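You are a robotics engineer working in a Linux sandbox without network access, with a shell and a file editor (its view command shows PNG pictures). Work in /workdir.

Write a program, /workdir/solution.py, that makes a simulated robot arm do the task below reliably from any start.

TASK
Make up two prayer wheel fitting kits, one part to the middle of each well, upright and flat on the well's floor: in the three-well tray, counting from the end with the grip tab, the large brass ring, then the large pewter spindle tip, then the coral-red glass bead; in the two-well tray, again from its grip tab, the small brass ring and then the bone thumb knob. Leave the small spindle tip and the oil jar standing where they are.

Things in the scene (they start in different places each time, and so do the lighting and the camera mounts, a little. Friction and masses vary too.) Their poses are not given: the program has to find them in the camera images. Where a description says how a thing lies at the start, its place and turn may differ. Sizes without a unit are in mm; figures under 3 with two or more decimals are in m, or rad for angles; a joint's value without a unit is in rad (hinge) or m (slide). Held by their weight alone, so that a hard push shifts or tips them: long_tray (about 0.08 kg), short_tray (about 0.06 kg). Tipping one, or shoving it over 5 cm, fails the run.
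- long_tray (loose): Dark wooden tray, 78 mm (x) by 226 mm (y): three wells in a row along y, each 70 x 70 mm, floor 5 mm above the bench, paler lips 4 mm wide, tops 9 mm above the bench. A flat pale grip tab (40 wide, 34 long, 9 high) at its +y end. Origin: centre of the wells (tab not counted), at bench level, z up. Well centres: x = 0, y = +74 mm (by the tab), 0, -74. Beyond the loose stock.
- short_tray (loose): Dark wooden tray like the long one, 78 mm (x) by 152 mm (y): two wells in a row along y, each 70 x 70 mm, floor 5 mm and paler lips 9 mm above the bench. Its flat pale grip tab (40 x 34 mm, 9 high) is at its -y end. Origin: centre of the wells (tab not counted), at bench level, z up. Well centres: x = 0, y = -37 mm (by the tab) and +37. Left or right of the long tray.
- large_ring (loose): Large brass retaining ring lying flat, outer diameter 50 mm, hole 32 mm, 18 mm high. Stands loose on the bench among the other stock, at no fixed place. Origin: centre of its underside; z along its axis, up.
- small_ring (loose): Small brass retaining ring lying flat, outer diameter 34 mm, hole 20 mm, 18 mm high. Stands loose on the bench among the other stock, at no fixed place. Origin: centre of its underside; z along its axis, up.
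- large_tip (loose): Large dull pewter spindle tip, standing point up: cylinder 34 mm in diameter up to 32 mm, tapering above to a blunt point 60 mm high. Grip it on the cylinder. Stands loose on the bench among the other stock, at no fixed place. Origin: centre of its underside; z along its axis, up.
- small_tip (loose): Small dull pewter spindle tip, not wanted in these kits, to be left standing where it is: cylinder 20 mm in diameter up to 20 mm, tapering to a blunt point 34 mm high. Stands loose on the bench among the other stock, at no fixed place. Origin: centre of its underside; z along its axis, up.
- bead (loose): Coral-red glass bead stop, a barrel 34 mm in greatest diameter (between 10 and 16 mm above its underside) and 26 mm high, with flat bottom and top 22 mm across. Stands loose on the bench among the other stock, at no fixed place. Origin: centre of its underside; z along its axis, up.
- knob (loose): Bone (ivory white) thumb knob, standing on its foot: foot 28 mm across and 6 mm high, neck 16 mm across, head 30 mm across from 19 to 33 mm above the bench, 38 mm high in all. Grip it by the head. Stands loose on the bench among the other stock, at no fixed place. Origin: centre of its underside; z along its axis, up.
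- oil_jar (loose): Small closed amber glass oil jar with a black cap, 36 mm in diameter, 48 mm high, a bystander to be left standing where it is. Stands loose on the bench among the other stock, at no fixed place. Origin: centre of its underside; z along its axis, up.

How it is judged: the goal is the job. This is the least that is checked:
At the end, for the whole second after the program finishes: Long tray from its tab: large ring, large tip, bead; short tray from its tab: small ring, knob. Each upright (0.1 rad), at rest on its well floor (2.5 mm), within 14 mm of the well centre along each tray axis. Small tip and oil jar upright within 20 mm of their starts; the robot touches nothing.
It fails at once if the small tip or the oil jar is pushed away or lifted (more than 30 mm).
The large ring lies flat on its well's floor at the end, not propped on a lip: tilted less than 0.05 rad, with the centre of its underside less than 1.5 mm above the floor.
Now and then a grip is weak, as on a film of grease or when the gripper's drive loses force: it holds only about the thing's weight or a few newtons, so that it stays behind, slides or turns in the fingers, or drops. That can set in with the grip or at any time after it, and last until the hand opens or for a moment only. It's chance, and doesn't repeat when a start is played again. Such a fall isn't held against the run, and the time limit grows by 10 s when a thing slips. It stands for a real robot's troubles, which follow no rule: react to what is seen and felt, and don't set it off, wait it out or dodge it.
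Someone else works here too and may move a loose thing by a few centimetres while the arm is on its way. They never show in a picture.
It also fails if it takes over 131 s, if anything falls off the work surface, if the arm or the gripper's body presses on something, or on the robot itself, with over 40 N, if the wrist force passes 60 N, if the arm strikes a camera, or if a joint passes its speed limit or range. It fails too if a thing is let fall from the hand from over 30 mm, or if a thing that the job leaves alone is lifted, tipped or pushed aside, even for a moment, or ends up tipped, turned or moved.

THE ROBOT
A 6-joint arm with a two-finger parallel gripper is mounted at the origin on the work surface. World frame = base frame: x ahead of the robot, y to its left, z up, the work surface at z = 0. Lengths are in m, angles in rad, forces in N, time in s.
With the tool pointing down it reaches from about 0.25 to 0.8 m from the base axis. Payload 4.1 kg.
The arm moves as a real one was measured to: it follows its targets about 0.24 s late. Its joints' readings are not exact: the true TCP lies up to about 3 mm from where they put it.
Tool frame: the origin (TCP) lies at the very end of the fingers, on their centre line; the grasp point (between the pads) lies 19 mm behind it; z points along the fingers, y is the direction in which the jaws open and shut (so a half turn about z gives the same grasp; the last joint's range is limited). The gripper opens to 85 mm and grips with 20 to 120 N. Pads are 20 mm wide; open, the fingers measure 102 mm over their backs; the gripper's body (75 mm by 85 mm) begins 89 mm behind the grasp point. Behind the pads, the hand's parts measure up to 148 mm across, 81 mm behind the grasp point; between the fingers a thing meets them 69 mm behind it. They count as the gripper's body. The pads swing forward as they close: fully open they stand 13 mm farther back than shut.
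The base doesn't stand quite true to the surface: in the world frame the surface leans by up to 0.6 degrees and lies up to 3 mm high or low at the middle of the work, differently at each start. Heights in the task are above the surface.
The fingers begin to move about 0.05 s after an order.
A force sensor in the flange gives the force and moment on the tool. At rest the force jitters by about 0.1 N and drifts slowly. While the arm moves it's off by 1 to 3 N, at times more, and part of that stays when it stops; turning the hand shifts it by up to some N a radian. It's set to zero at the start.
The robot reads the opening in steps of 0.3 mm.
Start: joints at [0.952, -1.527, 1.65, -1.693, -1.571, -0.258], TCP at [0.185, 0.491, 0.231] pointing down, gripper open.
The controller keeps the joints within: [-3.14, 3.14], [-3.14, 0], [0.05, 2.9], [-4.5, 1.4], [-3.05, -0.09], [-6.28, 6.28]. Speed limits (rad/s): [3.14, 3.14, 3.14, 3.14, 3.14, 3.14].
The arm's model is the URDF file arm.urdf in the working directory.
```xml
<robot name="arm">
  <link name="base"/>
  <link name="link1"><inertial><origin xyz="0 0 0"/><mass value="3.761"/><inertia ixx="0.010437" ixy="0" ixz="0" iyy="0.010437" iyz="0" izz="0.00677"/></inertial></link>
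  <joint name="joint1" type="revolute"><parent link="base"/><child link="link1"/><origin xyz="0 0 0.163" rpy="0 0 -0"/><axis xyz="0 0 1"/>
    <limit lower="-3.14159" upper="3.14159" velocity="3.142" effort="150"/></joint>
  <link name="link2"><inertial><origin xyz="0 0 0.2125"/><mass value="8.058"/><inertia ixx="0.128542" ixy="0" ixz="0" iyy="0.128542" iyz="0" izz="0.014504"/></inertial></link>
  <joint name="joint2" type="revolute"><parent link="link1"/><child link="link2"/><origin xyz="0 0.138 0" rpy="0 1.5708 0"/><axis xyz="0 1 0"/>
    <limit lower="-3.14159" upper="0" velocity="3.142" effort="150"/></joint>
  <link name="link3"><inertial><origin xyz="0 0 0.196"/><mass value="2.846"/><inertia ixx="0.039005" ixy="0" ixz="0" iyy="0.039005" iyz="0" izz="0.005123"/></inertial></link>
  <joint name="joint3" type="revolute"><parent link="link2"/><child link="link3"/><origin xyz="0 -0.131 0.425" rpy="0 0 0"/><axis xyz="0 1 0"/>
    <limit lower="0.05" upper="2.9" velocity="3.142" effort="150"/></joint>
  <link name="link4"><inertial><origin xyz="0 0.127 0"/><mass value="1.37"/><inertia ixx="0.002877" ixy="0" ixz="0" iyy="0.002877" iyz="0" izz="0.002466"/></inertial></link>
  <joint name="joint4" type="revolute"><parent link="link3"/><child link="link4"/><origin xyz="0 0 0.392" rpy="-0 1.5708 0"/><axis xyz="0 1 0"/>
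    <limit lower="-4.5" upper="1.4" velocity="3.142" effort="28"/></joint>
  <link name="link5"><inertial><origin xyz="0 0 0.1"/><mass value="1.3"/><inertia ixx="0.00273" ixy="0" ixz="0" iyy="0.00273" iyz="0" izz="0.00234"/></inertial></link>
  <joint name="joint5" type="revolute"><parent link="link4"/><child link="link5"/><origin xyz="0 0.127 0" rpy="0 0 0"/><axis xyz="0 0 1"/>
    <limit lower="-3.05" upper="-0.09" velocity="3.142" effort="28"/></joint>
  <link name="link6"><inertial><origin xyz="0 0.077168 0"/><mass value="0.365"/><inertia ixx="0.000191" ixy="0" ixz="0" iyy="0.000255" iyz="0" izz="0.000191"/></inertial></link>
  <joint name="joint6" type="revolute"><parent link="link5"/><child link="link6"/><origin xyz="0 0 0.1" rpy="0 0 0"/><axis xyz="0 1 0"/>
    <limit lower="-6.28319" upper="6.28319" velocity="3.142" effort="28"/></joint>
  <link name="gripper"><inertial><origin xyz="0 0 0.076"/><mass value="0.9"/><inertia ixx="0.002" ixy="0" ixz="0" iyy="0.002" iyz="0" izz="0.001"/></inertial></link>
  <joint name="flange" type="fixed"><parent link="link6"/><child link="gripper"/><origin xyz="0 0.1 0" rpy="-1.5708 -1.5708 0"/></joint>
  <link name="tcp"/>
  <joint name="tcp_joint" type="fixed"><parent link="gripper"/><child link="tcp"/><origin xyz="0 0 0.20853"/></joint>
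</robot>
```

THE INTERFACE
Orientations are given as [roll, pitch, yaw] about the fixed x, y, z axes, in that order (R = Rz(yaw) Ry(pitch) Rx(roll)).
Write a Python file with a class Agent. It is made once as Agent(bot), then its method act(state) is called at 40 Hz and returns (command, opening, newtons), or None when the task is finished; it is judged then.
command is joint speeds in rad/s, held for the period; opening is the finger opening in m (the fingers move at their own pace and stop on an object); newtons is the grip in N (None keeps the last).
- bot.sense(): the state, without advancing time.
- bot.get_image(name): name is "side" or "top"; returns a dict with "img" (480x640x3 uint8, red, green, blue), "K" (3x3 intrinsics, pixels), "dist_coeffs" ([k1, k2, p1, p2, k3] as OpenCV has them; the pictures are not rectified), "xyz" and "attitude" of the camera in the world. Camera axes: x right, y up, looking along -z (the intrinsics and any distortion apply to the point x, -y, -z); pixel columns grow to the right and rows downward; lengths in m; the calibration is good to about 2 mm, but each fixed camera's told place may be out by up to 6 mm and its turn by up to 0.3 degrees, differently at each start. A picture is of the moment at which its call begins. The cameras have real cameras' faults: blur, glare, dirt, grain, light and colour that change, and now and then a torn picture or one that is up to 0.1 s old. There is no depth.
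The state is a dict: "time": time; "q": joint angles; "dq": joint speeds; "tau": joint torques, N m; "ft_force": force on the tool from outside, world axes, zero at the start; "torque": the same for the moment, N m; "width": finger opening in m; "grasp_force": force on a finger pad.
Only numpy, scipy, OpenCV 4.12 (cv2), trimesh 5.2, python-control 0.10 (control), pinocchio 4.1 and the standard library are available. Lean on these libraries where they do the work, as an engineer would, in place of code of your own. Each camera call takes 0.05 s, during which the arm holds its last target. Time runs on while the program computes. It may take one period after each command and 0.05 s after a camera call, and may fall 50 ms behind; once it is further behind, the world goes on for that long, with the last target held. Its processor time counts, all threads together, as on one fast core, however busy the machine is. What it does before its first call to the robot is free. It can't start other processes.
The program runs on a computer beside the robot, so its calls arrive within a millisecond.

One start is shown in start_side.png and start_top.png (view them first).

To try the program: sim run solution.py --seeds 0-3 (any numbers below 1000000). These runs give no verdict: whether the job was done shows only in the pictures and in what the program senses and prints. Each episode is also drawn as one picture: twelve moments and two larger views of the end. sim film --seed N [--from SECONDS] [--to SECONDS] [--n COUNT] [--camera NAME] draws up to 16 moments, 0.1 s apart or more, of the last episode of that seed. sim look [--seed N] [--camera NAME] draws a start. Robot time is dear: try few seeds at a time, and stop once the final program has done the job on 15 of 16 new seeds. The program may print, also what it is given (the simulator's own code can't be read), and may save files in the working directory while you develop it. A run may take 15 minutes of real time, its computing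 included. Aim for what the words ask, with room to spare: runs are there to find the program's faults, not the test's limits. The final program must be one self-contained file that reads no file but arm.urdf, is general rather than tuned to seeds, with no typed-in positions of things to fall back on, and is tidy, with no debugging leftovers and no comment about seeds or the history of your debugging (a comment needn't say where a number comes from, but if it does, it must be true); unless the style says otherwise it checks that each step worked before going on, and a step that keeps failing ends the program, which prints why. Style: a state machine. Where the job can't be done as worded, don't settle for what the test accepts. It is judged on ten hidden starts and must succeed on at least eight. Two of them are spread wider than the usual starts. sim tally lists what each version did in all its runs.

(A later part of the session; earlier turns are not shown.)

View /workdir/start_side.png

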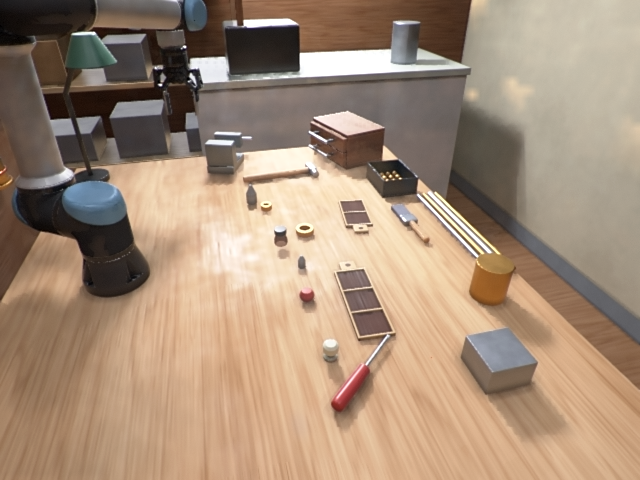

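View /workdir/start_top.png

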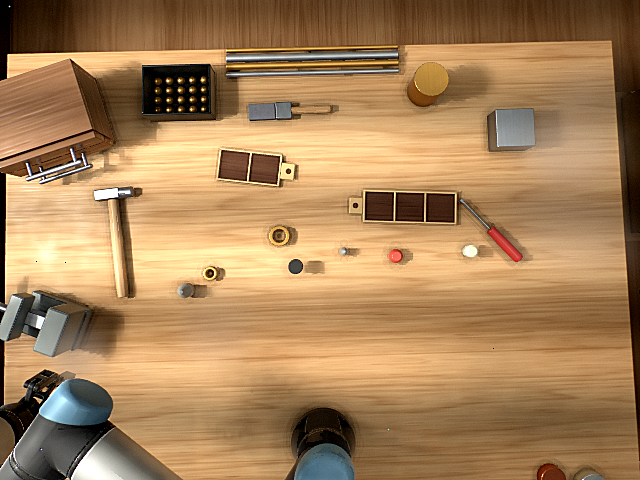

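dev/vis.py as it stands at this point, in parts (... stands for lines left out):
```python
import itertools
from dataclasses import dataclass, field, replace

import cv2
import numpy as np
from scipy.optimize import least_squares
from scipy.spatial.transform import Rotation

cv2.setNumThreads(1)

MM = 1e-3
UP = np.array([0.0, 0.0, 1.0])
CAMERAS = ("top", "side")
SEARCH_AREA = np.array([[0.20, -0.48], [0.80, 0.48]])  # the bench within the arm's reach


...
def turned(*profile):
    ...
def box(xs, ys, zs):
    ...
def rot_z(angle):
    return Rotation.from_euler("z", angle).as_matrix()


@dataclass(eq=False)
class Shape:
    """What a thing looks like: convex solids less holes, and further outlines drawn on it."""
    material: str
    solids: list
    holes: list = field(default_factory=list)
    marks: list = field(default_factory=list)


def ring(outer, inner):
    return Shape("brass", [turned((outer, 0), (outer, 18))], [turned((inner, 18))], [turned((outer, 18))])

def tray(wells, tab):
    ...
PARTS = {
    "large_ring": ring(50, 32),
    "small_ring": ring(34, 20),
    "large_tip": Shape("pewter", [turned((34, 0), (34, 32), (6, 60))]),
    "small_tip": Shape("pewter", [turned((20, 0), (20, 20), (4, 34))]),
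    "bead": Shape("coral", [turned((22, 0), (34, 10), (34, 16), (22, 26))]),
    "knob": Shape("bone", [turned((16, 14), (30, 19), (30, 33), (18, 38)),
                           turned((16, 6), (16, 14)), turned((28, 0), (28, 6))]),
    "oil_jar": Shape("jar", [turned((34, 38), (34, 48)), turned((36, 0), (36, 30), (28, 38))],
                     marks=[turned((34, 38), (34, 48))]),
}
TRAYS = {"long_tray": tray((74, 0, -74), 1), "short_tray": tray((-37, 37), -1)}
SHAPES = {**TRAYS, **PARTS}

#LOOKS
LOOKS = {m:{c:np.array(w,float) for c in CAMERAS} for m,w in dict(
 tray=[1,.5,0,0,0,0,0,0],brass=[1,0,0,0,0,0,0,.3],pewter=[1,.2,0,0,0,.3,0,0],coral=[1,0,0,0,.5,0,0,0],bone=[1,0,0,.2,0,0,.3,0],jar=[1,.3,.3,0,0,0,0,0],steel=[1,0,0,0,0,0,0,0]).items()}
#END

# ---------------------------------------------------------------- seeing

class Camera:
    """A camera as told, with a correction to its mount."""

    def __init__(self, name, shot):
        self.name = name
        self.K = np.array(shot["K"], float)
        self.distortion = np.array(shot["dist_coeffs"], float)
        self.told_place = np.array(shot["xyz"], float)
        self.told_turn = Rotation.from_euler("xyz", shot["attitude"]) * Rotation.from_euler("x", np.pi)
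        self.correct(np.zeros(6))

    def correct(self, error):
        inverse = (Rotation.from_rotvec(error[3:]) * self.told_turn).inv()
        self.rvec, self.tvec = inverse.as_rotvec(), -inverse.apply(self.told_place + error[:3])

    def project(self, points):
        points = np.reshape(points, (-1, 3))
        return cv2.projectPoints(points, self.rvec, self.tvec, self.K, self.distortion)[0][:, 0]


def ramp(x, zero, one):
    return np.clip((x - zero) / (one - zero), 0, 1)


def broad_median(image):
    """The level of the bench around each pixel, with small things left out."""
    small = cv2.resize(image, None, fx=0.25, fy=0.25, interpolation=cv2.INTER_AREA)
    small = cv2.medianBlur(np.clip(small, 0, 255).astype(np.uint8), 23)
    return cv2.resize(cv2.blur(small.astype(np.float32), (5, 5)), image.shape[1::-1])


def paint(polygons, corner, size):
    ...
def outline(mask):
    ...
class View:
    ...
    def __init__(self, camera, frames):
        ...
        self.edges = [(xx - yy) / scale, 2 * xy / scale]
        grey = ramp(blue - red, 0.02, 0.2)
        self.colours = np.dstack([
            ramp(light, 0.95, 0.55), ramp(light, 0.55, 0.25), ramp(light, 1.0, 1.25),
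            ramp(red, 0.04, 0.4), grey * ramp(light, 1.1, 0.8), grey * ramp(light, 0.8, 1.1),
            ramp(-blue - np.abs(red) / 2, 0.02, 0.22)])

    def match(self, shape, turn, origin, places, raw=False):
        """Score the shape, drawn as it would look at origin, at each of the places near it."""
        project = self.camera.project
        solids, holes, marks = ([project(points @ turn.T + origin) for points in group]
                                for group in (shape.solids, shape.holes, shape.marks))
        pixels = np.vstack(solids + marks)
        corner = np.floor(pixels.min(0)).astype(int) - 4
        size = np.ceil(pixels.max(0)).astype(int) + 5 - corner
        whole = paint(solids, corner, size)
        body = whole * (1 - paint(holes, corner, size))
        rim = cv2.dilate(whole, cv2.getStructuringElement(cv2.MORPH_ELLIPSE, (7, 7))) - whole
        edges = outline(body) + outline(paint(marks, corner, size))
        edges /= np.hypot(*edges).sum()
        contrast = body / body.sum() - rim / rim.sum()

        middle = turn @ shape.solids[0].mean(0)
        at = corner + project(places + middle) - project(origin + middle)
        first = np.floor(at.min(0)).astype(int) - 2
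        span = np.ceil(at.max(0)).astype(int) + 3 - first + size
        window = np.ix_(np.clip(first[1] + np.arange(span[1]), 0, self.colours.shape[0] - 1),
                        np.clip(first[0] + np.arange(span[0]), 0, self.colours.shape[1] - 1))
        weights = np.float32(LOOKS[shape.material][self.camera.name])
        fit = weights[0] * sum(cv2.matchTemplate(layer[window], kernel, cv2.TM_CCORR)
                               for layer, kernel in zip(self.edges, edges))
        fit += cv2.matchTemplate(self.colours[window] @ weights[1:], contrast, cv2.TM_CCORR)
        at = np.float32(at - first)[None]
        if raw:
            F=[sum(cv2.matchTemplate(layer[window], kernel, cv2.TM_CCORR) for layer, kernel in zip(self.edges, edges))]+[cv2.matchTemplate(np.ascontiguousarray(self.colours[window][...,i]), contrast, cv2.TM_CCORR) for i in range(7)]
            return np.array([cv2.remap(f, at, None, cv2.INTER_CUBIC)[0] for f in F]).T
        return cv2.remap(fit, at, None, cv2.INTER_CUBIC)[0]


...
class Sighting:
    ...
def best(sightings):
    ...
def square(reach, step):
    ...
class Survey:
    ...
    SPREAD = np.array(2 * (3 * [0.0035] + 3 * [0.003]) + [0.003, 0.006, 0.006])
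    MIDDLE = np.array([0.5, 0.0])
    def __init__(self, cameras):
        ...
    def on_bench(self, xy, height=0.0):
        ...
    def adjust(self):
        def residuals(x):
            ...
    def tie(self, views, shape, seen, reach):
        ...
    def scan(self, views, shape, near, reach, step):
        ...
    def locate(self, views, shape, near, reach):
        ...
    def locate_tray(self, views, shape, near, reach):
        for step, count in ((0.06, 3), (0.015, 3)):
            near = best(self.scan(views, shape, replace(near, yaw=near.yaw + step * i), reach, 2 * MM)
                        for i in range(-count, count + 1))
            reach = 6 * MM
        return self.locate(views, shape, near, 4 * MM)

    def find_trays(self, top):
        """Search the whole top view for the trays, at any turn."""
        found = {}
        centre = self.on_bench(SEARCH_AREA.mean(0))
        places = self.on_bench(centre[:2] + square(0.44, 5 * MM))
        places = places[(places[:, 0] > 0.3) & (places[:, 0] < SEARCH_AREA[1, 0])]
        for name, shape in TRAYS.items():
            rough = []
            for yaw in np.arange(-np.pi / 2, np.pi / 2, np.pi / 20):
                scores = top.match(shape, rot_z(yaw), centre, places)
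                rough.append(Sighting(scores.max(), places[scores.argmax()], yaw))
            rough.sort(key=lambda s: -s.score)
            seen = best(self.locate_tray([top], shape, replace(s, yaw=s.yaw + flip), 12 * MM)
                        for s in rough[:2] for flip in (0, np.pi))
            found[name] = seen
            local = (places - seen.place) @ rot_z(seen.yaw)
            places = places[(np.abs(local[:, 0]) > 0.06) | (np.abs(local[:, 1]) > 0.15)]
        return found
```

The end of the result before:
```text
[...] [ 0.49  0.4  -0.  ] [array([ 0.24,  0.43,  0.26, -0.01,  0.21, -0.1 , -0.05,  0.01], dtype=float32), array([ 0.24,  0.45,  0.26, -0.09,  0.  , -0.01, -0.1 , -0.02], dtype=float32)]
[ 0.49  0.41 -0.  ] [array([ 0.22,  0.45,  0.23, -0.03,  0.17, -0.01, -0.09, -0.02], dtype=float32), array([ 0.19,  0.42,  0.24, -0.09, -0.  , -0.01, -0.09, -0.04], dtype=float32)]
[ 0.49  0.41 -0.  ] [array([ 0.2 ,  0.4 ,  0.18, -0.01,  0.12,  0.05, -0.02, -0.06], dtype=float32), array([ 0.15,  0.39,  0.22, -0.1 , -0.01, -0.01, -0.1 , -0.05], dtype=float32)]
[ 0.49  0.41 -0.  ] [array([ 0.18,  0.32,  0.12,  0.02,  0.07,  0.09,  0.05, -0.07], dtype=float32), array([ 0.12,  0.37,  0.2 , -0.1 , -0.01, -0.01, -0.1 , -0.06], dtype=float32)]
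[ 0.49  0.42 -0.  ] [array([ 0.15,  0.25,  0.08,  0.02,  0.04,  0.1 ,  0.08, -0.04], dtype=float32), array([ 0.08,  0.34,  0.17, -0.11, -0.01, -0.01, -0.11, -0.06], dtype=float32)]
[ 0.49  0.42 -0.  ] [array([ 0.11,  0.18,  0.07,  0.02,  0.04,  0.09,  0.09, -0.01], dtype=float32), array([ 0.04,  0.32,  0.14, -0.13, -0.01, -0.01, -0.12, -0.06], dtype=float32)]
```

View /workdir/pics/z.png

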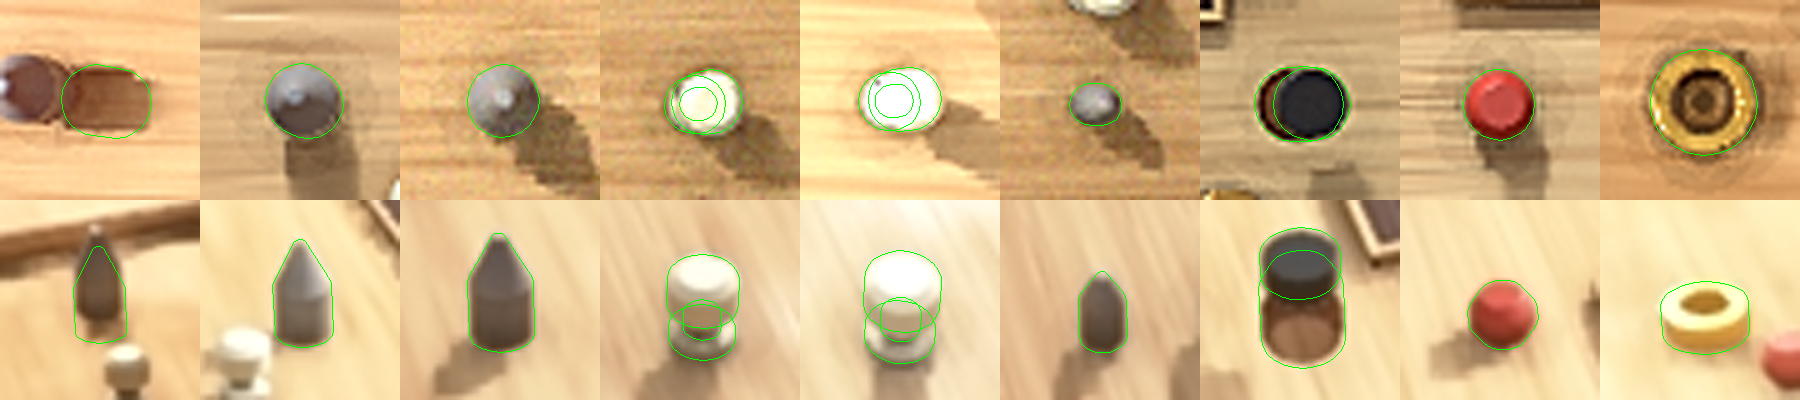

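```bash
cd /workdir; python3 - <<'E'
v=open('dev/vis.py').read()
head='''"""Make up two prayer wheel fitting kits: five parts, each into its well of two trays.

Seeing    Every thing's outline and colour are matched in both cameras. The camera mounts and
          the bench are adjusted to the arm by looking at the fingers and touching the bench.
Handling  A part is checked once more from just above, gripped, carried low round the other
          things and lowered until the floor is felt. A look afterwards confirms each well.
Control   Agent is a state machine. Each state is a generator that yields joint speeds and
          returns the next state.
"""
import itertools
from collections import Counter
from dataclasses import dataclass, field, replace
from enum import Enum, auto

import cv2
import numpy as np
import pinocchio as pin
from scipy.ndimage import maximum_filter
from scipy.optimize import least_squares
from scipy.spatial.transform import Rotation
'''
v=head+v[v.index('\ncv2.setNumThreads'):]
v=v.replace('''SHAPES = {**TRAYS, **PARTS}
''','''SHAPES = {**TRAYS, **PARTS}
FLOOR, LIP = 5 * MM, 9 * MM


@dataclass(frozen=True)
class Job:
    tray: str
    well: float      # along the tray's y
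    width: float     # of the part where it is gripped
    tips: float      # height of the fingertips on the part
    shoulder: float  # height at which that width ends


JOBS = {
    "large_ring": Job("long_tray", 74 * MM, 50 * MM, 7 * MM, 18 * MM),
    "large_tip": Job("long_tray", 0.0, 34 * MM, 10 * MM, 32 * MM),
    "bead": Job("long_tray", -74 * MM, 34 * MM, 6 * MM, 16 * MM),
    "small_ring": Job("short_tray", -37 * MM, 34 * MM, 6 * MM, 18 * MM),
    "knob": Job("short_tray", 37 * MM, 30 * MM, 16 * MM, 33 * MM),
}

PAD_WIDTH, FINGER_THICKNESS = 20 * MM, 8.5 * MM


def pad_setback(opening):
    """How far behind the TCP the fingers end."""
    return 13 * MM * (max(opening, 0) / 0.085) ** 2.7


def fingers(opening):
    """The two bare finger blades, in the tool frame."""
    inner, outer, end = opening / 2 / MM, (opening / 2 + FINGER_THICKNESS) / MM, -pad_setback(opening) / MM
    return Shape("steel", [box((-10, 10), (s * inner, s * outer), (end - 48, end)) for s in (-1, 1)])
''')
v=v.replace('''    marks: list = field(default_factory=list)
''','''    marks: list = field(default_factory=list)

    @property
    def radius(self):
        return max(np.hypot(s[:, 0], s[:, 1]).max() for s in self.solids)
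''')
a=v.index('        if raw:'); b=v.index('        return cv2.remap(fit')
v=v[:a]+v[b:]; v=v.replace(', raw=False','')
v=v[:v.index('    def find_trays')]
open('solution.py','w').write(v+'''    def sight_fingers(self, views, tcp, turn, opening):
        """Note where each camera sees the fingers, whose place the arm knows."""
        shape = fingers(opening)
        for view in views:
            places = self.on_bench(tcp[:2] + square(22 * MM, 0.5 * MM))
            places[:, 2] = tcp[2]
            scores = view.match(shape, turn, tcp, places)
            if scores.max() > MIN_FINGER_SCORE:
                self.targets.append((view.camera, tcp, view.camera.project(places[scores.argmax()])[0]))

    def find_tray(self, top, shape, keep_off):
        """Search the whole top view for a tray, at any turn."""
        centre = self.on_bench(SEARCH_AREA.mean(0))
        places = self.on_bench(centre[:2] + square(0.44, 5 * MM))
        places = places[(places[:, 0] > 0.3) & (places[:, 0] < SEARCH_AREA[1, 0])]
        for name, seen in keep_off.items():
            places = places[distance_to(name, seen, places) > 25 * MM]
        rough = []
        for yaw in np.arange(-np.pi / 2, np.pi / 2, np.pi / 20):
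            scores = top.match(shape, rot_z(yaw), centre, places)
            rough.append(Sighting(scores.max(), places[scores.argmax()], yaw))
        rough.sort(key=lambda s: -s.score)
        return best(self.locate_tray([top], shape, replace(s, yaw=s.yaw + flip), 12 * MM)
                    for s in rough[:2] for flip in (0, np.pi))

    def resting(self, xy, trays):
        """Where a part's underside would be: on the bench, or on a tray's floor."""
        inside = np.any([distance_to(name, seen, xy) <= 0 for name, seen in trays.items()], axis=0)
        return self.on_bench(xy, FLOOR * inside)

    def candidates(self, views, shape, trays, near=None, slack=1):
        """The likeliest places for a part: about near if given, or else anywhere.

        With slack > 1 the cameras may disagree by a few millimetres.
        """
        reach, step = 0.075, 3 * MM
        (x0, y0), (x1, y1) = SEARCH_AREA + [[reach], [0]]
        tiles = [near[:2]] if near is not None else np.mgrid[x0:x1:2 * reach, y0:y1:2 * reach].reshape(2, -1).T
        found = []
        for tile in tiles:
            places = self.resting(tile + square(reach, step), trays)
            side = round(np.sqrt(len(places)))
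            scores = sum(maximum_filter(view.match(shape, np.eye(3), self.on_bench(tile), places)
                                        .reshape(side, side), slack) for view in views)
            peaks = np.flatnonzero((scores == maximum_filter(scores, 9)) & (scores > MIN_PART_SCORE / 2))
            found += [Sighting(float(scores.flat[i]), places[i]) for i in peaks]
        return sorted(found, key=lambda s: -s.score)


def distance_to(name, seen, points):
    """Distance in plan from points to the edge of a thing; zero or less inside it."""
    offset = np.asarray(points)[..., :2] - seen.place[:2]
    if name in PARTS:
        return np.linalg.norm(offset, axis=-1) - PARTS[name].radius
    local = offset @ rot_z(seen.yaw)[:2, :2]
    tab = TRAYS[name].marks[0][:, :2]
    boxes = (((0, 0), (39 * MM, np.abs(tab[:, 1]).min())), (tab.mean(0), np.ptp(tab, axis=0) / 2))
    return np.min([np.linalg.norm(np.maximum(np.abs(local - centre) - half, 0), axis=-1)
                   for centre, half in boxes], axis=0)


def assign(options):
    """One sighting for each part, with the best total score and no two parts overlapping."""
    names = list(options)
    kept = []
    for name in names:
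        distinct = []
        for s in sorted(options[name], key=lambda s: -s.score):
            if len(distinct) < 5 and all(np.linalg.norm(s.place - d.place) > 12 * MM for d in distinct):
                distinct.append(s)
        kept.append(distinct + [Sighting(0.0, np.full(3, np.nan))])  # the last stands for "not seen"
    index = np.ix_(*[range(len(k)) for k in kept])
    total = sum(np.array([s.score for s in k], np.float32)[i] for k, i in zip(kept, index))
    for a, b in itertools.combinations(range(len(names)), 2):
        gaps = np.array([[np.linalg.norm((s.place - t.place)[:2]) for t in kept[b]] for s in kept[a]])
        clash = gaps < PARTS[names[a]].radius + PARTS[names[b]].radius - 6 * MM
        total -= np.float32(10 * clash)[index[a], index[b]]
    choice = np.unravel_index(total.argmax(), total.shape)
    return {name: k[i] for name, k, i in zip(names, kept, choice)}


# ---------------------------------------------------------------- moving

PERIOD = 0.025
JAWS_ALONG_X = np.pi / 2


def pointing_down(yaw, tilt=0.0):
    """The tool's turn; tilt leans the fingers toward the tool's x about the jaws' axis."""
    return Rotation.from_euler("ZY", [yaw, -tilt]).as_matrix() @ np.diag([1.0, -1.0, -1.0])


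def nearest_half_turn(yaw, to):
    return to + (yaw - to + np.pi / 2) % np.pi - np.pi / 2


def bezier(start, via, end, u):
    return (1 - u) ** 2 * start + 2 * u * (1 - u) * via + u ** 2 * end


class Arm:
    """Cartesian motion. The motions are generators of joint speeds, one for each period."""

    MAX_JOINT_SPEED = 2.4

    def __init__(self):
        self.model = pin.buildModelFromUrdf("arm.urdf")
        self.data = self.model.createData()
        self.tcp = self.model.getFrameId("tcp")
        self.state = None
        self.target = None  # the joint target: the sum of the speeds sent
        self.opening = 0.06

    def sense(self, state):
        self.state = state
        if self.target is None:
            self.target = np.array(state["q"], float)

    def forward(self, q):
        pin.framesForwardKinematics(self.model, self.data, np.asarray(q, float))
        frame = self.data.oMf[self.tcp]
        return frame.translation.copy(), frame.rotation.copy()

    def pose(self):
        return self.forward(self.state["q"])

    def goal(self):
        return self.forward(self.target)

    def step_to(self, place, turn):
        q = self.target.copy()
        for _ in range(3):
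            p, r = self.forward(q)
            jacobian = pin.computeFrameJacobian(self.model, self.data, q, self.tcp, pin.LOCAL_WORLD_ALIGNED)
            error = np.r_[place - p, pin.log3(turn @ r.T)]
            q += np.linalg.solve(jacobian.T @ jacobian + 1e-6 * np.eye(6), jacobian.T @ error)
        speeds = (q - self.target) / PERIOD
        speeds /= max(1.0, np.abs(speeds).max() / self.MAX_JOINT_SPEED)
        self.target += speeds * PERIOD
        return speeds

    def move(self, end, turn=None, speed=0.35, via=None, abort=lambda: False):
        """A smooth move, straight or curved toward via. Returns False if it was aborted."""
        start, first = self.goal()
        end = np.asarray(end, float)
        via = (start + end) / 2 if via is None else via
        spin = np.zeros(3) if turn is None else pin.log3(turn @ first.T)
        length = np.linalg.norm(np.diff(bezier(start, via, end, np.linspace(0, 1, 9)[:, None]), axis=0), axis=1).sum()
        seconds = max(length / speed, np.sqrt(length / speed), np.linalg.norm(spin) / 1.1, 0.1)
        for t in np.linspace(0, 1, int(seconds / PERIOD) + 2)[1:]:
            if abort():
                return False
            u = t ** 3 * (10 - 15 * t + 6 * t * t)
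            yield self.step_to(bezier(start, via, end, u), pin.exp3(u * spin) @ first)
        return True

    def move_to_height(self, z, **options):
        return (yield from self.move(np.r_[self.goal()[0][:2], z], **options))

    def wait(self, seconds, until=lambda: False):
        for _ in range(round(seconds / PERIOD)):
            if until():
                return True
            yield np.zeros(6)
        return until()

    def settle(self, within=0.4 * MM):
        """Wait for the lagging arm to reach its target."""
        return (yield from self.wait(1.2, lambda: np.linalg.norm(self.pose()[0] - self.goal()[0]) < within))

    def set_opening(self, opening):
        self.opening = opening
        return (yield from self.wait(1.0, lambda: abs(self.state["width"] - opening) < 1.2 * MM))

    def feel_down(self, expected, lowest):
        """Descend until something is felt, slowly near the expected height. Returns that place or None."""
        place, turn = self.goal()
        level = self.state["ft_force"][2]
        while self.pose()[0][2] > lowest:
            push = self.state["ft_force"][2] - level
            if push > 2.5:
                felt = self.pose()[0]
                # The target is ahead of the arm: snatch it back, then return it to the surface.
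                for rise in (2.5, 2.5, 1.0, 0.1):
                    yield self.step_to(np.r_[place[:2], felt[2] + rise * MM], turn)
                return felt
            level += 0.08 * push
            place[2] -= PERIOD * (4 * MM if place[2] < expected else 9 * MM)
            yield self.step_to(place, turn)
        return None


# ---------------------------------------------------------------- the job

MIN_TRAY_SCORE = 0.45    # in one camera; a clear match scores about 1
MIN_PART_SCORE = 0.75    # in both cameras; a clear match scores about 2
MIN_FINGER_SCORE = 0.3
TRAVEL_HEIGHT = 78 * MM  # fingertips above the tallest thing
PARK_RADIUS = 0.27       # from here the arm hides nothing from either camera
GRIP_NEWTONS = 25.0
CENTRED = 5 * MM
MAX_TRIES = 4
TIME_LIMIT = 131.0


class State(Enum):
    FIND = auto()
    CALIBRATE = auto()
    LOOK = auto()
    CHOOSE = auto()
    APPROACH = auto()
    GRASP = auto()
    CARRY = auto()
    LOWER = auto()
    RELEASE = auto()
    SLIPPED = auto()
    DONE = auto()
    FAILED = auto()


class Agent:
    def __init__(self, bot):
        self.bot = bot
        self.arm = Arm()
        self.survey = None
        self.views = None      # from the last look with the arm out of the way
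        self.things = {}       # name -> Sighting
        self.part = None       # the one being handled
        self.held_width = None
        self.lost = set()      # parts that may be anywhere
        self.doubted = set()   # things a look was already repeated for
        self.tries = Counter()
        self.machine = self.run()

    def act(self, state):
        self.arm.sense(state)
        speeds = next(self.machine, None)
        return None if speeds is None else (speeds, self.arm.opening, GRIP_NEWTONS)

    def run(self):
        handlers = {
            State.FIND: self.find, State.CALIBRATE: self.calibrate, State.LOOK: self.look,
            State.CHOOSE: self.choose, State.APPROACH: self.approach, State.GRASP: self.grasp,
            State.CARRY: self.carry, State.LOWER: self.lower, State.RELEASE: self.release,
            State.SLIPPED: self.slipped,
        }
        state = State.FIND
        while state in handlers:
            state = yield from handlers[state]()

    def say(self, text):
        print(f"{self.arm.state['time']:6.1f} s  {text}")

    def retry(self, step, reason, state):
        """Go on to state, unless this step has failed too often."""
        self.tries[step] += 1
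        if self.tries[step] >= MAX_TRIES:
            self.say(f"giving up on {step}: {reason}")
            return State.FAILED
        self.say(f"{step}: {reason}; trying again")
        return state

    # ---- looking

    def photograph(self, count):
        """A view from each camera, averaged over some frames against grain, flicker and tears."""
        shots = [[self.bot.get_image(name) for name in CAMERAS] for _ in range(count)]
        if self.survey is None:
            self.survey = Survey([Camera(name, shot) for name, shot in zip(CAMERAS, shots[0])])
        return [View(camera, [pair[i]["img"] for pair in shots]) for i, camera in enumerate(self.survey.cameras)]

    @property
    def trays(self):
        return {name: self.things[name] for name in TRAYS}

    def others(self, kinds):
        return {name: self.things[name] for name in kinds if name != self.part}

    def well(self, part):
        job = JOBS[part]
        seen = self.things[job.tray]
        return self.survey.on_bench(seen.place + rot_z(seen.yaw) @ [0, job.well, 0], FLOOR)

    def off_centre(self, part):
        """From the middle of its well, along the tray's axes."""
        return ((self.things[part].place - self.well(part)) @ rot_z(self.things[JOBS[part].tray].yaw))[:2]

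    def disturbed(self, names):
        """Those of the things that no camera still sees where they were at the last look."""
        def stayed(name, then, now):
            old, new = (self.survey.locate([view], SHAPES[name], self.things[name], 12 * MM) for view in (then, now))
            return old.score > 0.2 and new.score > 0.5 * old.score and np.linalg.norm(new.place - old.place) < 6 * MM

        views = self.photograph(2)
        moved = [name for name in names if not any(stayed(name, *pair) for pair in zip(self.views, views))]
        fresh = [name for name in moved if name not in self.doubted]
        self.doubted.update(fresh)
        return fresh

    # ---- planning

    def room(self, points, kinds):
        """Distance in plan from each point to the nearest other thing of those kinds."""
        return np.min([distance_to(name, seen, points) for name, seen in self.others(kinds).items()], axis=0)

    def plan_fingers(self, part, place, favoured, gaps):
        """The yaw and opening that leave the fingers most room about a part: (merit, yaw, opening)."""
        on_tray = place[2] - self.survey.on_bench(place)[2] > FLOOR / 2
        kinds = [name for name in (PARTS if on_tray else SHAPES) if name != part]
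        top = self.views[0]
        clutter = np.hypot(*top.edges)
        plans = []
        for gap, turn in itertools.product(gaps, np.linspace(-np.pi / 2, np.pi / 2, 25)):
            reach = JOBS[part].width / 2 + gap
            corners = itertools.product(np.linspace(-0.5, 0.5, 5) * PAD_WIDTH,
                                        np.outer((-1, 1), reach + np.linspace(0, FINGER_THICKNESS, 3)).flat, [0])
            points = place + np.array(list(corners)) @ rot_z(favoured + turn).T
            room = min(distance_to(name, self.things[name], points).min() for name in kinds)
            column, row = np.round(top.camera.project(points)).astype(int).T
            merit = min(room, 16 * MM) + 0.6 * gap - 3 * MM * abs(turn) - 10 * MM * clutter[row, column].mean()
            plans.append((merit, favoured + turn, 2 * reach))
        return max(plans)

    def plan_grasp(self, part):
        return self.plan_fingers(part, self.things[part].place, JAWS_ALONG_X, (12 * MM, 9 * MM, 6 * MM))

    def plan_route(self, start, end):
        """The via point of the shortest curve that passes the other parts well clear, or None."""
        sweep = np.hypot(JOBS[self.part].width / 2 + FINGER_THICKNESS, PAD_WIDTH / 2)
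        vias = (start + end)[:2] / 2 + square(0.24, 0.02)
        paths = bezier(start[:2], vias[:, None], end[:2], np.linspace(0, 1, 50)[:, None])
        clear = np.ones(len(vias), bool)
        for name, seen in self.others(PARTS).items():
            gaps = distance_to(name, seen, paths)
            needed = min(sweep + 14 * MM, max(sweep + 3 * MM, min(gaps[0, 0], gaps[0, -1]) - MM))
            clear &= gaps.min(1) >= needed
        # Tools and boxes lie about the edges of the bench, so stay among the known things.
        known = np.array([seen.place[:2] for seen in self.things.values()] + [start[:2], end[:2]])
        clear &= np.all((paths >= known.min(0) - [0.04, 0.005]) & (paths <= known.max(0) + 0.005), axis=(1, 2))
        clear &= np.linalg.norm(paths, axis=2).min(1) > PARK_RADIUS
        if not clear.any():
            return None
        length = np.linalg.norm(np.diff(paths, axis=1), axis=2).sum(1)
        via = vias[clear][(length + 0.05 * np.linalg.norm(vias - vias.mean(0), axis=1))[clear].argmin()]
        return np.r_[via, (start[2] + end[2]) / 2]

    # ---- motions

    def travel_height(self, xy):
        hanging = JOBS[self.part].tips if self.held_width else 0.0
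        return self.survey.on_bench(xy, TRAVEL_HEIGHT + hanging)[2]

    def fly_to(self, xy, turn, **options):
        """Rise above everything, then cross the bench."""
        here = self.arm.goal()[0]
        if here[2] < self.travel_height(here) - 8 * MM:
            if not (yield from self.arm.move_to_height(self.travel_height(here), **options)):
                return False
            yield from self.arm.settle(12 * MM)
        return (yield from self.arm.move(np.r_[xy[:2], self.travel_height(xy)], turn, **options))

    def lost_grip(self):
        return self.arm.state["width"] < self.held_width - 3 * MM

    # ---- states

    def find(self):
        """Find everything from the start pose, and align the cameras with each other."""
        yield from self.arm.wait(0.1)
        self.views = views = self.photograph(5)
        survey = self.survey
        survey.ties.clear()
        self.things = {}
        for name, shape in TRAYS.items():
            self.things[name] = seen = survey.find_tray(views[0], shape, self.things)
            if seen.score < MIN_TRAY_SCORE:
                return self.retry("finding", f"{name} not seen", State.FIND)
            survey.tie(views, shape, seen, 30 * MM)
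        survey.adjust()
        for name, seen in self.trays.items():
            self.things[name] = survey.locate_tray(views, TRAYS[name], seen, 16 * MM)
        parts = assign({name: [s for s in survey.candidates(views, shape, self.trays, slack=3)
                               if self.room(s.place, TRAYS) > 5 * MM] for name, shape in PARTS.items()})
        for name, seen in parts.items():
            if seen.score < MIN_PART_SCORE:
                return self.retry("finding", f"{name} not seen", State.FIND)
            survey.tie(views, PARTS[name], seen, 8 * MM)
        survey.adjust()
        self.things.update(parts)
        return State.CALIBRATE

    def calibrate(self):
        """On each side of the bench, show the fingers to the cameras and feel the bench's height."""
        arm, survey = self.arm, self.survey
        survey.targets.clear()
        survey.touches.clear()
        for side in (1, -1):
            arm.opening = 50 * MM
            yield from self.fly_to(np.array([0.31, 0.2 * side]), pointing_down(0.0, 0.55))
            yield from arm.settle()
            yield from arm.wait(0.1)
            survey.sight_fingers(self.photograph(3), *arm.pose(), arm.state["width"])

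            wanted = np.array([0.38, 0.2 * side])
            spots = wanted + square(0.1, 0.01)
            merit = 4 * np.minimum(self.room(spots, SHAPES), 0.085) - np.linalg.norm(spots - wanted, axis=1)
            spot = survey.on_bench(spots[merit.argmax()])
            arm.opening = 0.0
            yield from self.fly_to(spot, pointing_down(0.0))
            yield from arm.move_to_height(spot[2] + 11 * MM, speed=0.2)
            yield from arm.settle(1.5 * MM)
            felt = yield from arm.feel_down(spot[2] + 6 * MM, spot[2] - 12 * MM)
            if felt is None:
                return self.retry("calibrating", "the bench was not felt", State.CALIBRATE)
            survey.touches.append(felt)
        if len(survey.targets) < 2:
            return self.retry("calibrating", "the fingers were not seen", State.CALIBRATE)
        survey.adjust()
        return State.LOOK

    def look(self):
        """Draw back out of the cameras' way and bring every thing's place up to date."""
        arm, survey = self.arm, self.survey
        bearing = np.clip(np.arctan2(*arm.goal()[0][1::-1]), -0.5, 0.5)
        yield from self.fly_to(PARK_RADIUS * np.array([np.cos(bearing), np.sin(bearing)]), None)
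        yield from arm.settle(8 * MM)
        self.views = views = self.photograph(4)
        before = dict(self.things)
        for name, seen in self.trays.items():
            seen = survey.locate_tray(views, TRAYS[name], replace(seen, place=survey.on_bench(seen.place)), 60 * MM)
            if seen.score < 2 * MIN_TRAY_SCORE:
                return self.retry("looking", f"{name} not seen", State.LOOK)
            self.things[name] = seen
        options = {}
        for name, shape in PARTS.items():
            if self.held_width and name == self.part:
                continue
            last = None if name in self.lost else self.things[name].place
            options[name] = survey.candidates(views, shape, self.trays, last)
            for s in options[name]:  # most things stay where they were
                s.score += 0.3 * (last is not None and np.linalg.norm(s.place - last) < 14 * MM)
        for name, seen in assign(options).items():
            if seen.score < MIN_PART_SCORE:
                self.lost.add(name)
                return self.retry("looking", f"{name} not seen", State.LOOK)
            self.things[name] = survey.locate(views, PARTS[name], seen, 4 * MM)
            self.lost.discard(name)
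        for name, seen in self.things.items():
            shift = np.linalg.norm((seen.place - before[name].place)[:2])
            if shift > 15 * MM:
                self.say(f"{name} is {shift / MM:.0f} mm from where it was")
                self.doubted.discard(name)
        self.tries["looking"] = 0
        return State.CARRY if self.held_width else State.CHOOSE

    def choose(self):
        """Take next the part, of those not yet in the middle of their wells, that is freest to grip."""
        yield from self.arm.wait(PERIOD)
        errors = {part: np.abs(self.off_centre(part)).max() for part in JOBS}
        waiting = [part for part in JOBS if errors[part] > CENTRED]
        if not waiting:
            self.say("done; off centre in mm: " + ", ".join(f"{p} {e / MM:.1f}" for p, e in errors.items()))
            return State.DONE
        self.part = max(waiting, key=lambda part: self.plan_grasp(part)[0])
        return State.APPROACH

    def approach(self):
        """Hover over the part and make sure that nothing there was moved meanwhile."""
        place = self.things[self.part].place
        _, yaw, self.arm.opening = self.plan_grasp(self.part)
        yield from self.fly_to(place, pointing_down(yaw))
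        yield from self.arm.settle(2 * MM)
        near = [name for name, seen in self.things.items() if distance_to(name, seen, place) < 80 * MM]
        moved = self.disturbed(near)
        if moved:
            self.say(f"not sure of {', '.join(moved)}; looking again")
            return State.LOOK
        return State.GRASP

    def grasp(self):
        arm, job = self.arm, JOBS[self.part]
        height = self.things[self.part].place[2] + job.tips - pad_setback(job.width)
        level = arm.state["ft_force"][2]
        blocked = lambda: arm.state["ft_force"][2] - level > 6
        yield from arm.move_to_height(height, speed=0.08, abort=blocked)
        if blocked() or not (yield from arm.settle(0.7 * MM)):
            yield from arm.move_to_height(arm.pose()[0][2] + 5 * MM, speed=1.0)
            return self.retry(self.part, "the fingers met something on the way down", State.LOOK)
        free = arm.opening
        arm.opening = 0.0
        yield from arm.wait(1.0, lambda: arm.state["grasp_force"] > GRIP_NEWTONS / 2)
        yield from arm.wait(0.2)
        width, force = arm.state["width"], arm.state["grasp_force"]
        if abs(width - job.width) > 3 * MM or force < GRIP_NEWTONS / 2:
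            yield from arm.set_opening(free)
            return self.retry(self.part, f"poor grip, {width / MM:.0f} mm at {force:.0f} N", State.LOOK)
        self.held_width = width
        return State.CARRY

    def carry(self):
        """Take the part to above its well: low, so that a slip does no harm, if there is a way."""
        arm, job = self.arm, JOBS[self.part]
        well = self.well(self.part)
        start, turn = arm.goal()
        yaw = self.plan_fingers(self.part, well, self.things[job.tray].yaw + JAWS_ALONG_X, [8 * MM])[1]
        turn = pointing_down(nearest_half_turn(yaw, np.arctan2(turn[1, 0], turn[0, 0])))
        # High enough to clear the lips even if the part slides as far as it can.
        low = LIP + 4 * MM + job.shoulder
        start, end = self.survey.on_bench(start, low), self.survey.on_bench(well, low)
        via = self.plan_route(start, end) if arm.goal()[0][2] < start[2] else None
        if via is None:
            held = yield from self.fly_to(well, turn, speed=0.2, abort=self.lost_grip)
        else:
            held = ((yield from arm.move(start, speed=0.06, abort=self.lost_grip))
                    and (yield from arm.settle(5 * MM))
                    and (yield from arm.move(end, turn, speed=0.13, via=via, abort=self.lost_grip)))
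        yield from arm.settle(1.5 * MM)
        if not held or self.lost_grip():
            return State.SLIPPED
        if self.disturbed([job.tray]):
            self.say(f"not sure of {job.tray}; looking again")
            return State.LOOK
        return State.LOWER

    def lower(self):
        arm, job = self.arm, JOBS[self.part]
        well = self.well(self.part)
        yield from arm.move_to_height(well[2] + job.shoulder + 3 * MM, speed=0.1)
        yield from arm.settle(2 * MM)
        height = well[2] + job.tips - pad_setback(job.width)
        felt = yield from arm.feel_down(height + 1.5 * MM, height - 4 * MM)
        if self.lost_grip():
            return State.SLIPPED
        self.say(f"{self.part}: floor " + ("not felt" if felt is None else f"felt at {(felt[2] - height) / MM:+.1f} mm"))
        self.things[self.part] = Sighting(0.0, well)
        return State.RELEASE

    def release(self):
        self.held_width = None
        self.doubted.clear()
        yield from self.arm.wait(0.1)
        if not (yield from self.arm.set_opening(JOBS[self.part].width + 16 * MM)):
            return self.retry(self.part, "the fingers did not open", State.RELEASE)
        return State.LOOK

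    def slipped(self):
        """The part has slid or gone. Put down whatever is still between the fingers."""
        arm = self.arm
        yield from arm.wait(0.3)
        yield from arm.settle()
        self.lost.add(self.part)
        if arm.state["width"] > 3 * MM:
            lowest = self.survey.resting(arm.pose()[0], self.trays)[2] + JOBS[self.part].tips
            yield from arm.feel_down(lowest + 2 * MM, lowest)
            return self.retry(self.part, "it slid in the fingers", State.RELEASE)
        self.held_width = None
        return self.retry(self.part, "it slipped out", State.LOOK)
''')
E
cat > dev/rec.py <<'E'
import pickle,time,os
exec(open('/workdir/solution.py').read())
Base=Agent
class Agent(Base):
    def __init__(s,bot):
        class B:
            def get_image(_,n):
                r=bot.get_image(n); s.cur.append((n,r)); return r
        super().__init__(B()); s.log=[]; s.shots=[]; s.id=str(time.time_ns())[-12:-4]; print('ID',s.id); s.n=0
    def photograph(s,count):
        s.cur=[]; v=super().photograph(count)
        sh={c:({k:x for k,x in [r for n,r in s.cur if n==c][0].items() if k!='img'},[np.mean([r['img'] for n,r in s.cur if n==c],0,dtype=np.float32).astype(np.uint8)]) for c in CAMERAS}
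        s.shots.append(dict(t=s.arm.state['time'],sh=sh,count=count,pose=s.arm.pose(),w=s.arm.state['width'],part=s.part,held=s.held_width)); return v
    def dump(s):
        pickle.dump((s.log,s.shots,s.survey.errors,[(c.name,p,u) for c,p,u in s.survey.targets]),open(f'/workdir/data/run{s.id}.pk','wb'))
    def choose(s):
        print('   off',{p:np.round(s.off_centre(p)*1e3,1).tolist() for p in JOBS if np.abs(s.off_centre(p)).max()<.04 and p==s.part},' '.join(f'{x.score:.2f}' for x in s.things.values()))
        s.shots[-1]['things']={n:(x.place,x.yaw) for n,x in s.things.items()}
        return (yield from super().choose())
    def plan_route(s,a,b):
        v=super().plan_route(a,b)
        if v is None: print('   HIGH')
        return v
    def calibrate(s):
        r=yield from super().calibrate()
        print('   cal',[(c.name,np.round(c.project(p)[0]-u,1).tolist()) for c,p,u in s.survey.targets],np.round(s.survey.errors*1e3,1).tolist())
        return r
    def act(s,st):
        r=super().act(st)
        s.log.append(np.r_[st['time'],s.arm.pose()[0],st['ft_force'],st['width'],st['grasp_force'],s.arm.opening,st['torque']])
        if r is None: s.dump()
        return r
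E
sim run dev/rec.py --seeds 1
```

```text
seed 1: ran (83.48 s, 3.25 s of it while the program computed)
  peaks (forces smoothed over 0.04 s; joint_speed as a share of its limit): {'wrist_N': 15.48, 'joint_speed': 0.74}
  printed:
    ID 23965347
       cal [('top', [-0.5, -0.1]), ('side', [-0.2, -0.2]), ('top', [1.1, 0.3]), ('side', [0.7, -0.0])] [3.4, -4.0, 5.1, -3.7, -2.8, -0.4, 1.7, 2.6, 1.8, 2.7, -0.4, 0.3, 1.4, -2.4, -2.7]
       off {} 1.60 1.82 2.30 2.07 2.18 1.95 2.24 2.35 2.25
      24.9 s  knob: floor felt at -0.4 mm
       off {'knob': [0.8, 1.2]} 1.61 1.67 2.29 1.79 2.09 1.94 2.24 2.72 2.23
      39.3 s  small_ring: floor felt at -1.6 mm
       off {'small_ring': [1.2, 2.2]} 1.61 1.63 2.27 2.45 2.06 1.93 2.22 2.70 2.21
      53.9 s  large_ring: floor felt at +0.1 mm
       off {'large_ring': [1.1, -2.3]} 1.56 1.64 2.16 2.47 2.07 2.04 2.24 2.68 2.26
      66.6 s  large_tip: floor felt at -0.1 mm
       off {'large_tip': [1.8, -0.1]} 1.47 1.64 2.01 2.43 1.55 2.04 2.25 2.71 2.26
      79.3 s  bead: floor felt at -0.5 mm
       off {'bead': [1.8, -0.9]} 1.42 1.65 2.00 2.47 1.55 2.04 2.01 2.70 2.28
      82.2 s  done; off centre in mm: large_ring 1.9, large_tip 1.4, bead 1.8, small_ring 1.8, knob 0.8
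seed 1 drawn, picture: /workdir/pics/film_27_1.png
1 run
```

View /workdir/pics/film_27_1.png

```bash
cd /workdir; sim run dev/rec.py --seeds 2-5
```

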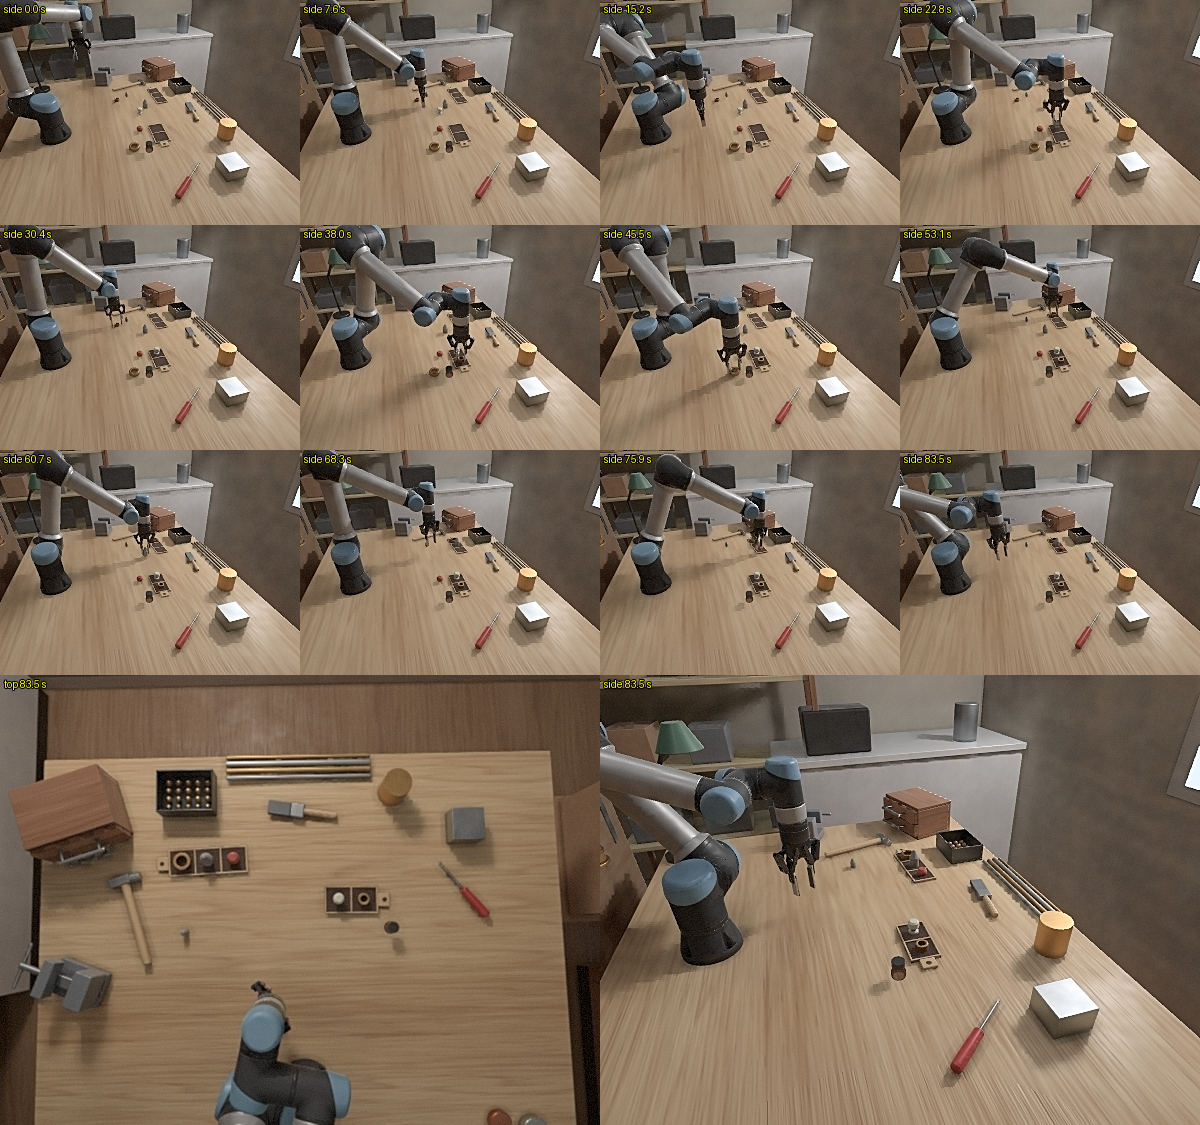

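```text
seed 2: ran (83.63 s, 3.5 s of it while the program computed)
  peaks (forces smoothed over 0.04 s; joint_speed as a share of its limit): {'wrist_N': 11.45, 'joint_speed': 0.74}; upsets: ['large_ring was moved 19 mm at 11.6 s']
  printed:
    ID 38336263
       cal [('top', [-0.2, -0.1]), ('side', [0.0, -0.2]), ('top', [0.9, 0.1]), ('side', [-0.1, 0.0])] [-1.5, -0.2, 0.1, -0.5, 1.7, 0.7, -0.6, -4.0, 0.1, 0.7, 2.5, -1.5, 0.4, 8.7, 6.3]
      16.7 s  large_ring is 21 mm from where it was
       off {} 1.74 1.51 2.07 2.13 2.36 1.48 1.82 1.69 2.22
      28.3 s  knob: floor felt at -2.1 mm
       off {'knob': [1.3, 0.4]} 1.74 1.46 2.09 2.10 2.34 1.48 1.83 2.02 2.22
      39.8 s  large_ring: floor felt at -0.1 mm
       off {'large_ring': [0.4, -0.8]} 1.62 1.45 2.37 2.14 2.34 1.48 1.83 2.03 2.21
      53.6 s  small_ring: floor felt at -0.0 mm
       off {'small_ring': [0.8, -0.8]} 1.62 1.45 2.36 2.39 2.38 1.39 1.83 2.00 2.23
      65.7 s  bead: floor felt at -0.9 mm
       off {'bead': [0.8, 1.2]} 1.58 1.44 2.32 2.41 2.37 1.50 1.93 2.00 2.21
      79.5 s  large_tip: floor felt at -1.7 mm
       off {'large_tip': [0.4, -0.8]} 1.51 1.44 2.20 2.44 2.08 1.46 2.00 2.00 2.19
      82.3 s  done; off centre in mm: large_ring 0.4, large_tip 0.8, bead 1.6, small_ring 0.8, knob 1.0
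seed 3: ran (46.33 s, 3.23 s of it while the program computed)
  peaks (forces smoothed over 0.04 s; joint_speed as a share of its limit): {'wrist_N': 9.99, 'joint_speed': 0.75}; upsets: ['large_ring was moved 25 mm at 10.8 s']
  printed:
    ID 38335920
       cal [('top', [-0.4, -0.2]), ('side', [-0.4, -0.7]), ('top', [1.0, 0.2]), ('side', [0.4, 0.1])] [1.4, 1.4, 0.4, 1.6, -0.6, -0.5, 0.9, -3.8, 2.6, 2.6, 0.8, 0.0, -2.4, 7.5, 2.3]
      18.0 s  large_ring is 27 mm from where it was
       off {} 1.72 1.68 2.39 2.19 1.29 2.21 2.21 1.70 1.88
      23.7 s  large_tip: poor grip, 0 mm at 0 N; trying again
       off {} 1.73 1.69 2.35 2.20 1.28 2.19 2.20 1.72 1.92
      30.8 s  large_tip: poor grip, 0 mm at 0 N; trying again
       off {} 1.73 1.68 2.37 2.20 1.28 2.19 2.20 1.71 1.92
      38.0 s  large_tip: poor grip, 0 mm at 0 N; trying again
       off {} 1.73 1.69 2.36 2.21 1.29 2.19 2.20 1.71 1.91
      45.0 s  giving up on large_tip: poor grip, 0 mm at 0 N
seed 4: ran (61.94 s, 3.39 s of it while the program computed)
  peaks (forces smoothed over 0.04 s; joint_speed as a share of its limit): {'wrist_N': 15.38, 'joint_speed': 0.75}
  printed:
    ID 38350479
       cal [('top', [-0.9, 0.0]), ('side', [-0.1, -0.3]), ('top', [0.6, -0.3]), ('side', [0.1, 0.0])] [3.3, -0.9, 6.1, -0.7, -2.4, 3.3, 2.7, 3.3, 1.3, -1.7, -0.4, -3.8, 4.0, -0.7, -1.0]
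       off {} 1.48 1.84 2.44 2.32 2.09 2.28 1.81 1.60 2.17
      25.5 s  bead: floor felt at -0.8 mm
       off {'bead': [-0.4, 0.8]} 1.49 1.85 2.46 2.30 2.05 2.27 1.73 1.56 2.19
       HIGH
      38.3 s  large_tip: floor felt at -0.2 mm
       off {'large_tip': [0.8, -0.4]} 1.50 1.85 2.46 2.28 1.78 2.29 1.74 1.53 2.20
      44.3 s  small_ring: poor grip, 31 mm at 25 N; trying again
       off {} 1.50 1.84 2.45 2.29 1.72 2.26 1.71 1.52 2.22
      49.8 s  small_ring: poor grip, 31 mm at 25 N; trying again
       off {} 1.51 1.85 2.46 2.29 1.71 2.30 1.73 1.52 2.19
      55.2 s  small_ring: poor grip, 31 mm at 25 N; trying again
       off {} 1.50 1.84 2.46 2.27 1.72 2.27 1.70 1.51 2.19
      60.6 s  giving up on small_ring: poor grip, 31 mm at 25 N
seed 5: ran (96.7 s, 4.0 s of it while the program computed)
  peaks (forces smoothed over 0.04 s; joint_speed as a share of its limit): {'wrist_N': 11.02, 'joint_speed': 0.75}
  printed:
    ID 38349466
       cal [('top', [-0.7, 0.0]), ('side', [-0.3, 0.1]), ('top', [0.9, 0.0]), ('side', [0.6, -0.2])] [1.8, -0.4, 4.9, -1.1, -1.2, 2.5, 3.3, 0.7, -1.2, -0.1, 0.8, -2.5, 0.3, 6.9, 8.5]
       off {} 1.71 1.65 1.84 2.12 1.99 2.17 2.18 2.11 2.30
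      27.9 s  large_tip: floor felt at +1.9 mm
       off {'large_tip': [0.3, 0.8]} 1.65 1.67 1.86 2.08 1.94 2.16 2.19 2.08 2.27
      41.3 s  large_ring: floor felt at -0.2 mm
       off {'large_ring': [0.3, 0.8]} 1.59 1.68 2.47 2.09 1.87 2.15 2.20 2.12 2.30
      45.4 s  not sure of knob; looking again
       off {} 1.60 1.67 2.46 2.09 1.85 2.15 2.21 2.13 2.29
      57.6 s  knob: floor felt at -1.3 mm
       off {'knob': [1.5, -1.6]} 1.60 1.61 2.44 2.09 1.87 2.15 2.20 1.89 2.33
      71.1 s  bead: floor not felt
       off {'bead': [0.2, 1.8]} 1.56 1.60 2.46 2.09 1.83 2.16 2.12 1.87 2.31
      77.5 s  small_ring: poor grip, 31 mm at 26 N; trying again
       off {} 1.56 1.60 2.45 2.11 1.84 2.15 2.12 1.87 2.33
      83.5 s  small_ring: poor grip, 31 mm at 26 N; trying again
       off {} 1.56 1.60 2.45 2.12 1.84 2.15 2.11 1.87 2.32
      89.4 s  small_ring: poor grip, 31 mm at 26 N; trying again
       off {} 1.56 1.60 2.46 2.11 1.86 2.15 2.11 1.87 2.33
      95.4 s  giving up on small_ring: poor grip, 31 mm at 26 N
seed 2 drawn, picture: /workdir/pics/film_31_2.png
seed 3 drawn, picture: /workdir/pics/film_31_3.png
seed 4 drawn, picture: /workdir/pics/film_31_4.png
seed 5 drawn, picture: /workdir/pics/film_31_5.png
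4 run
```

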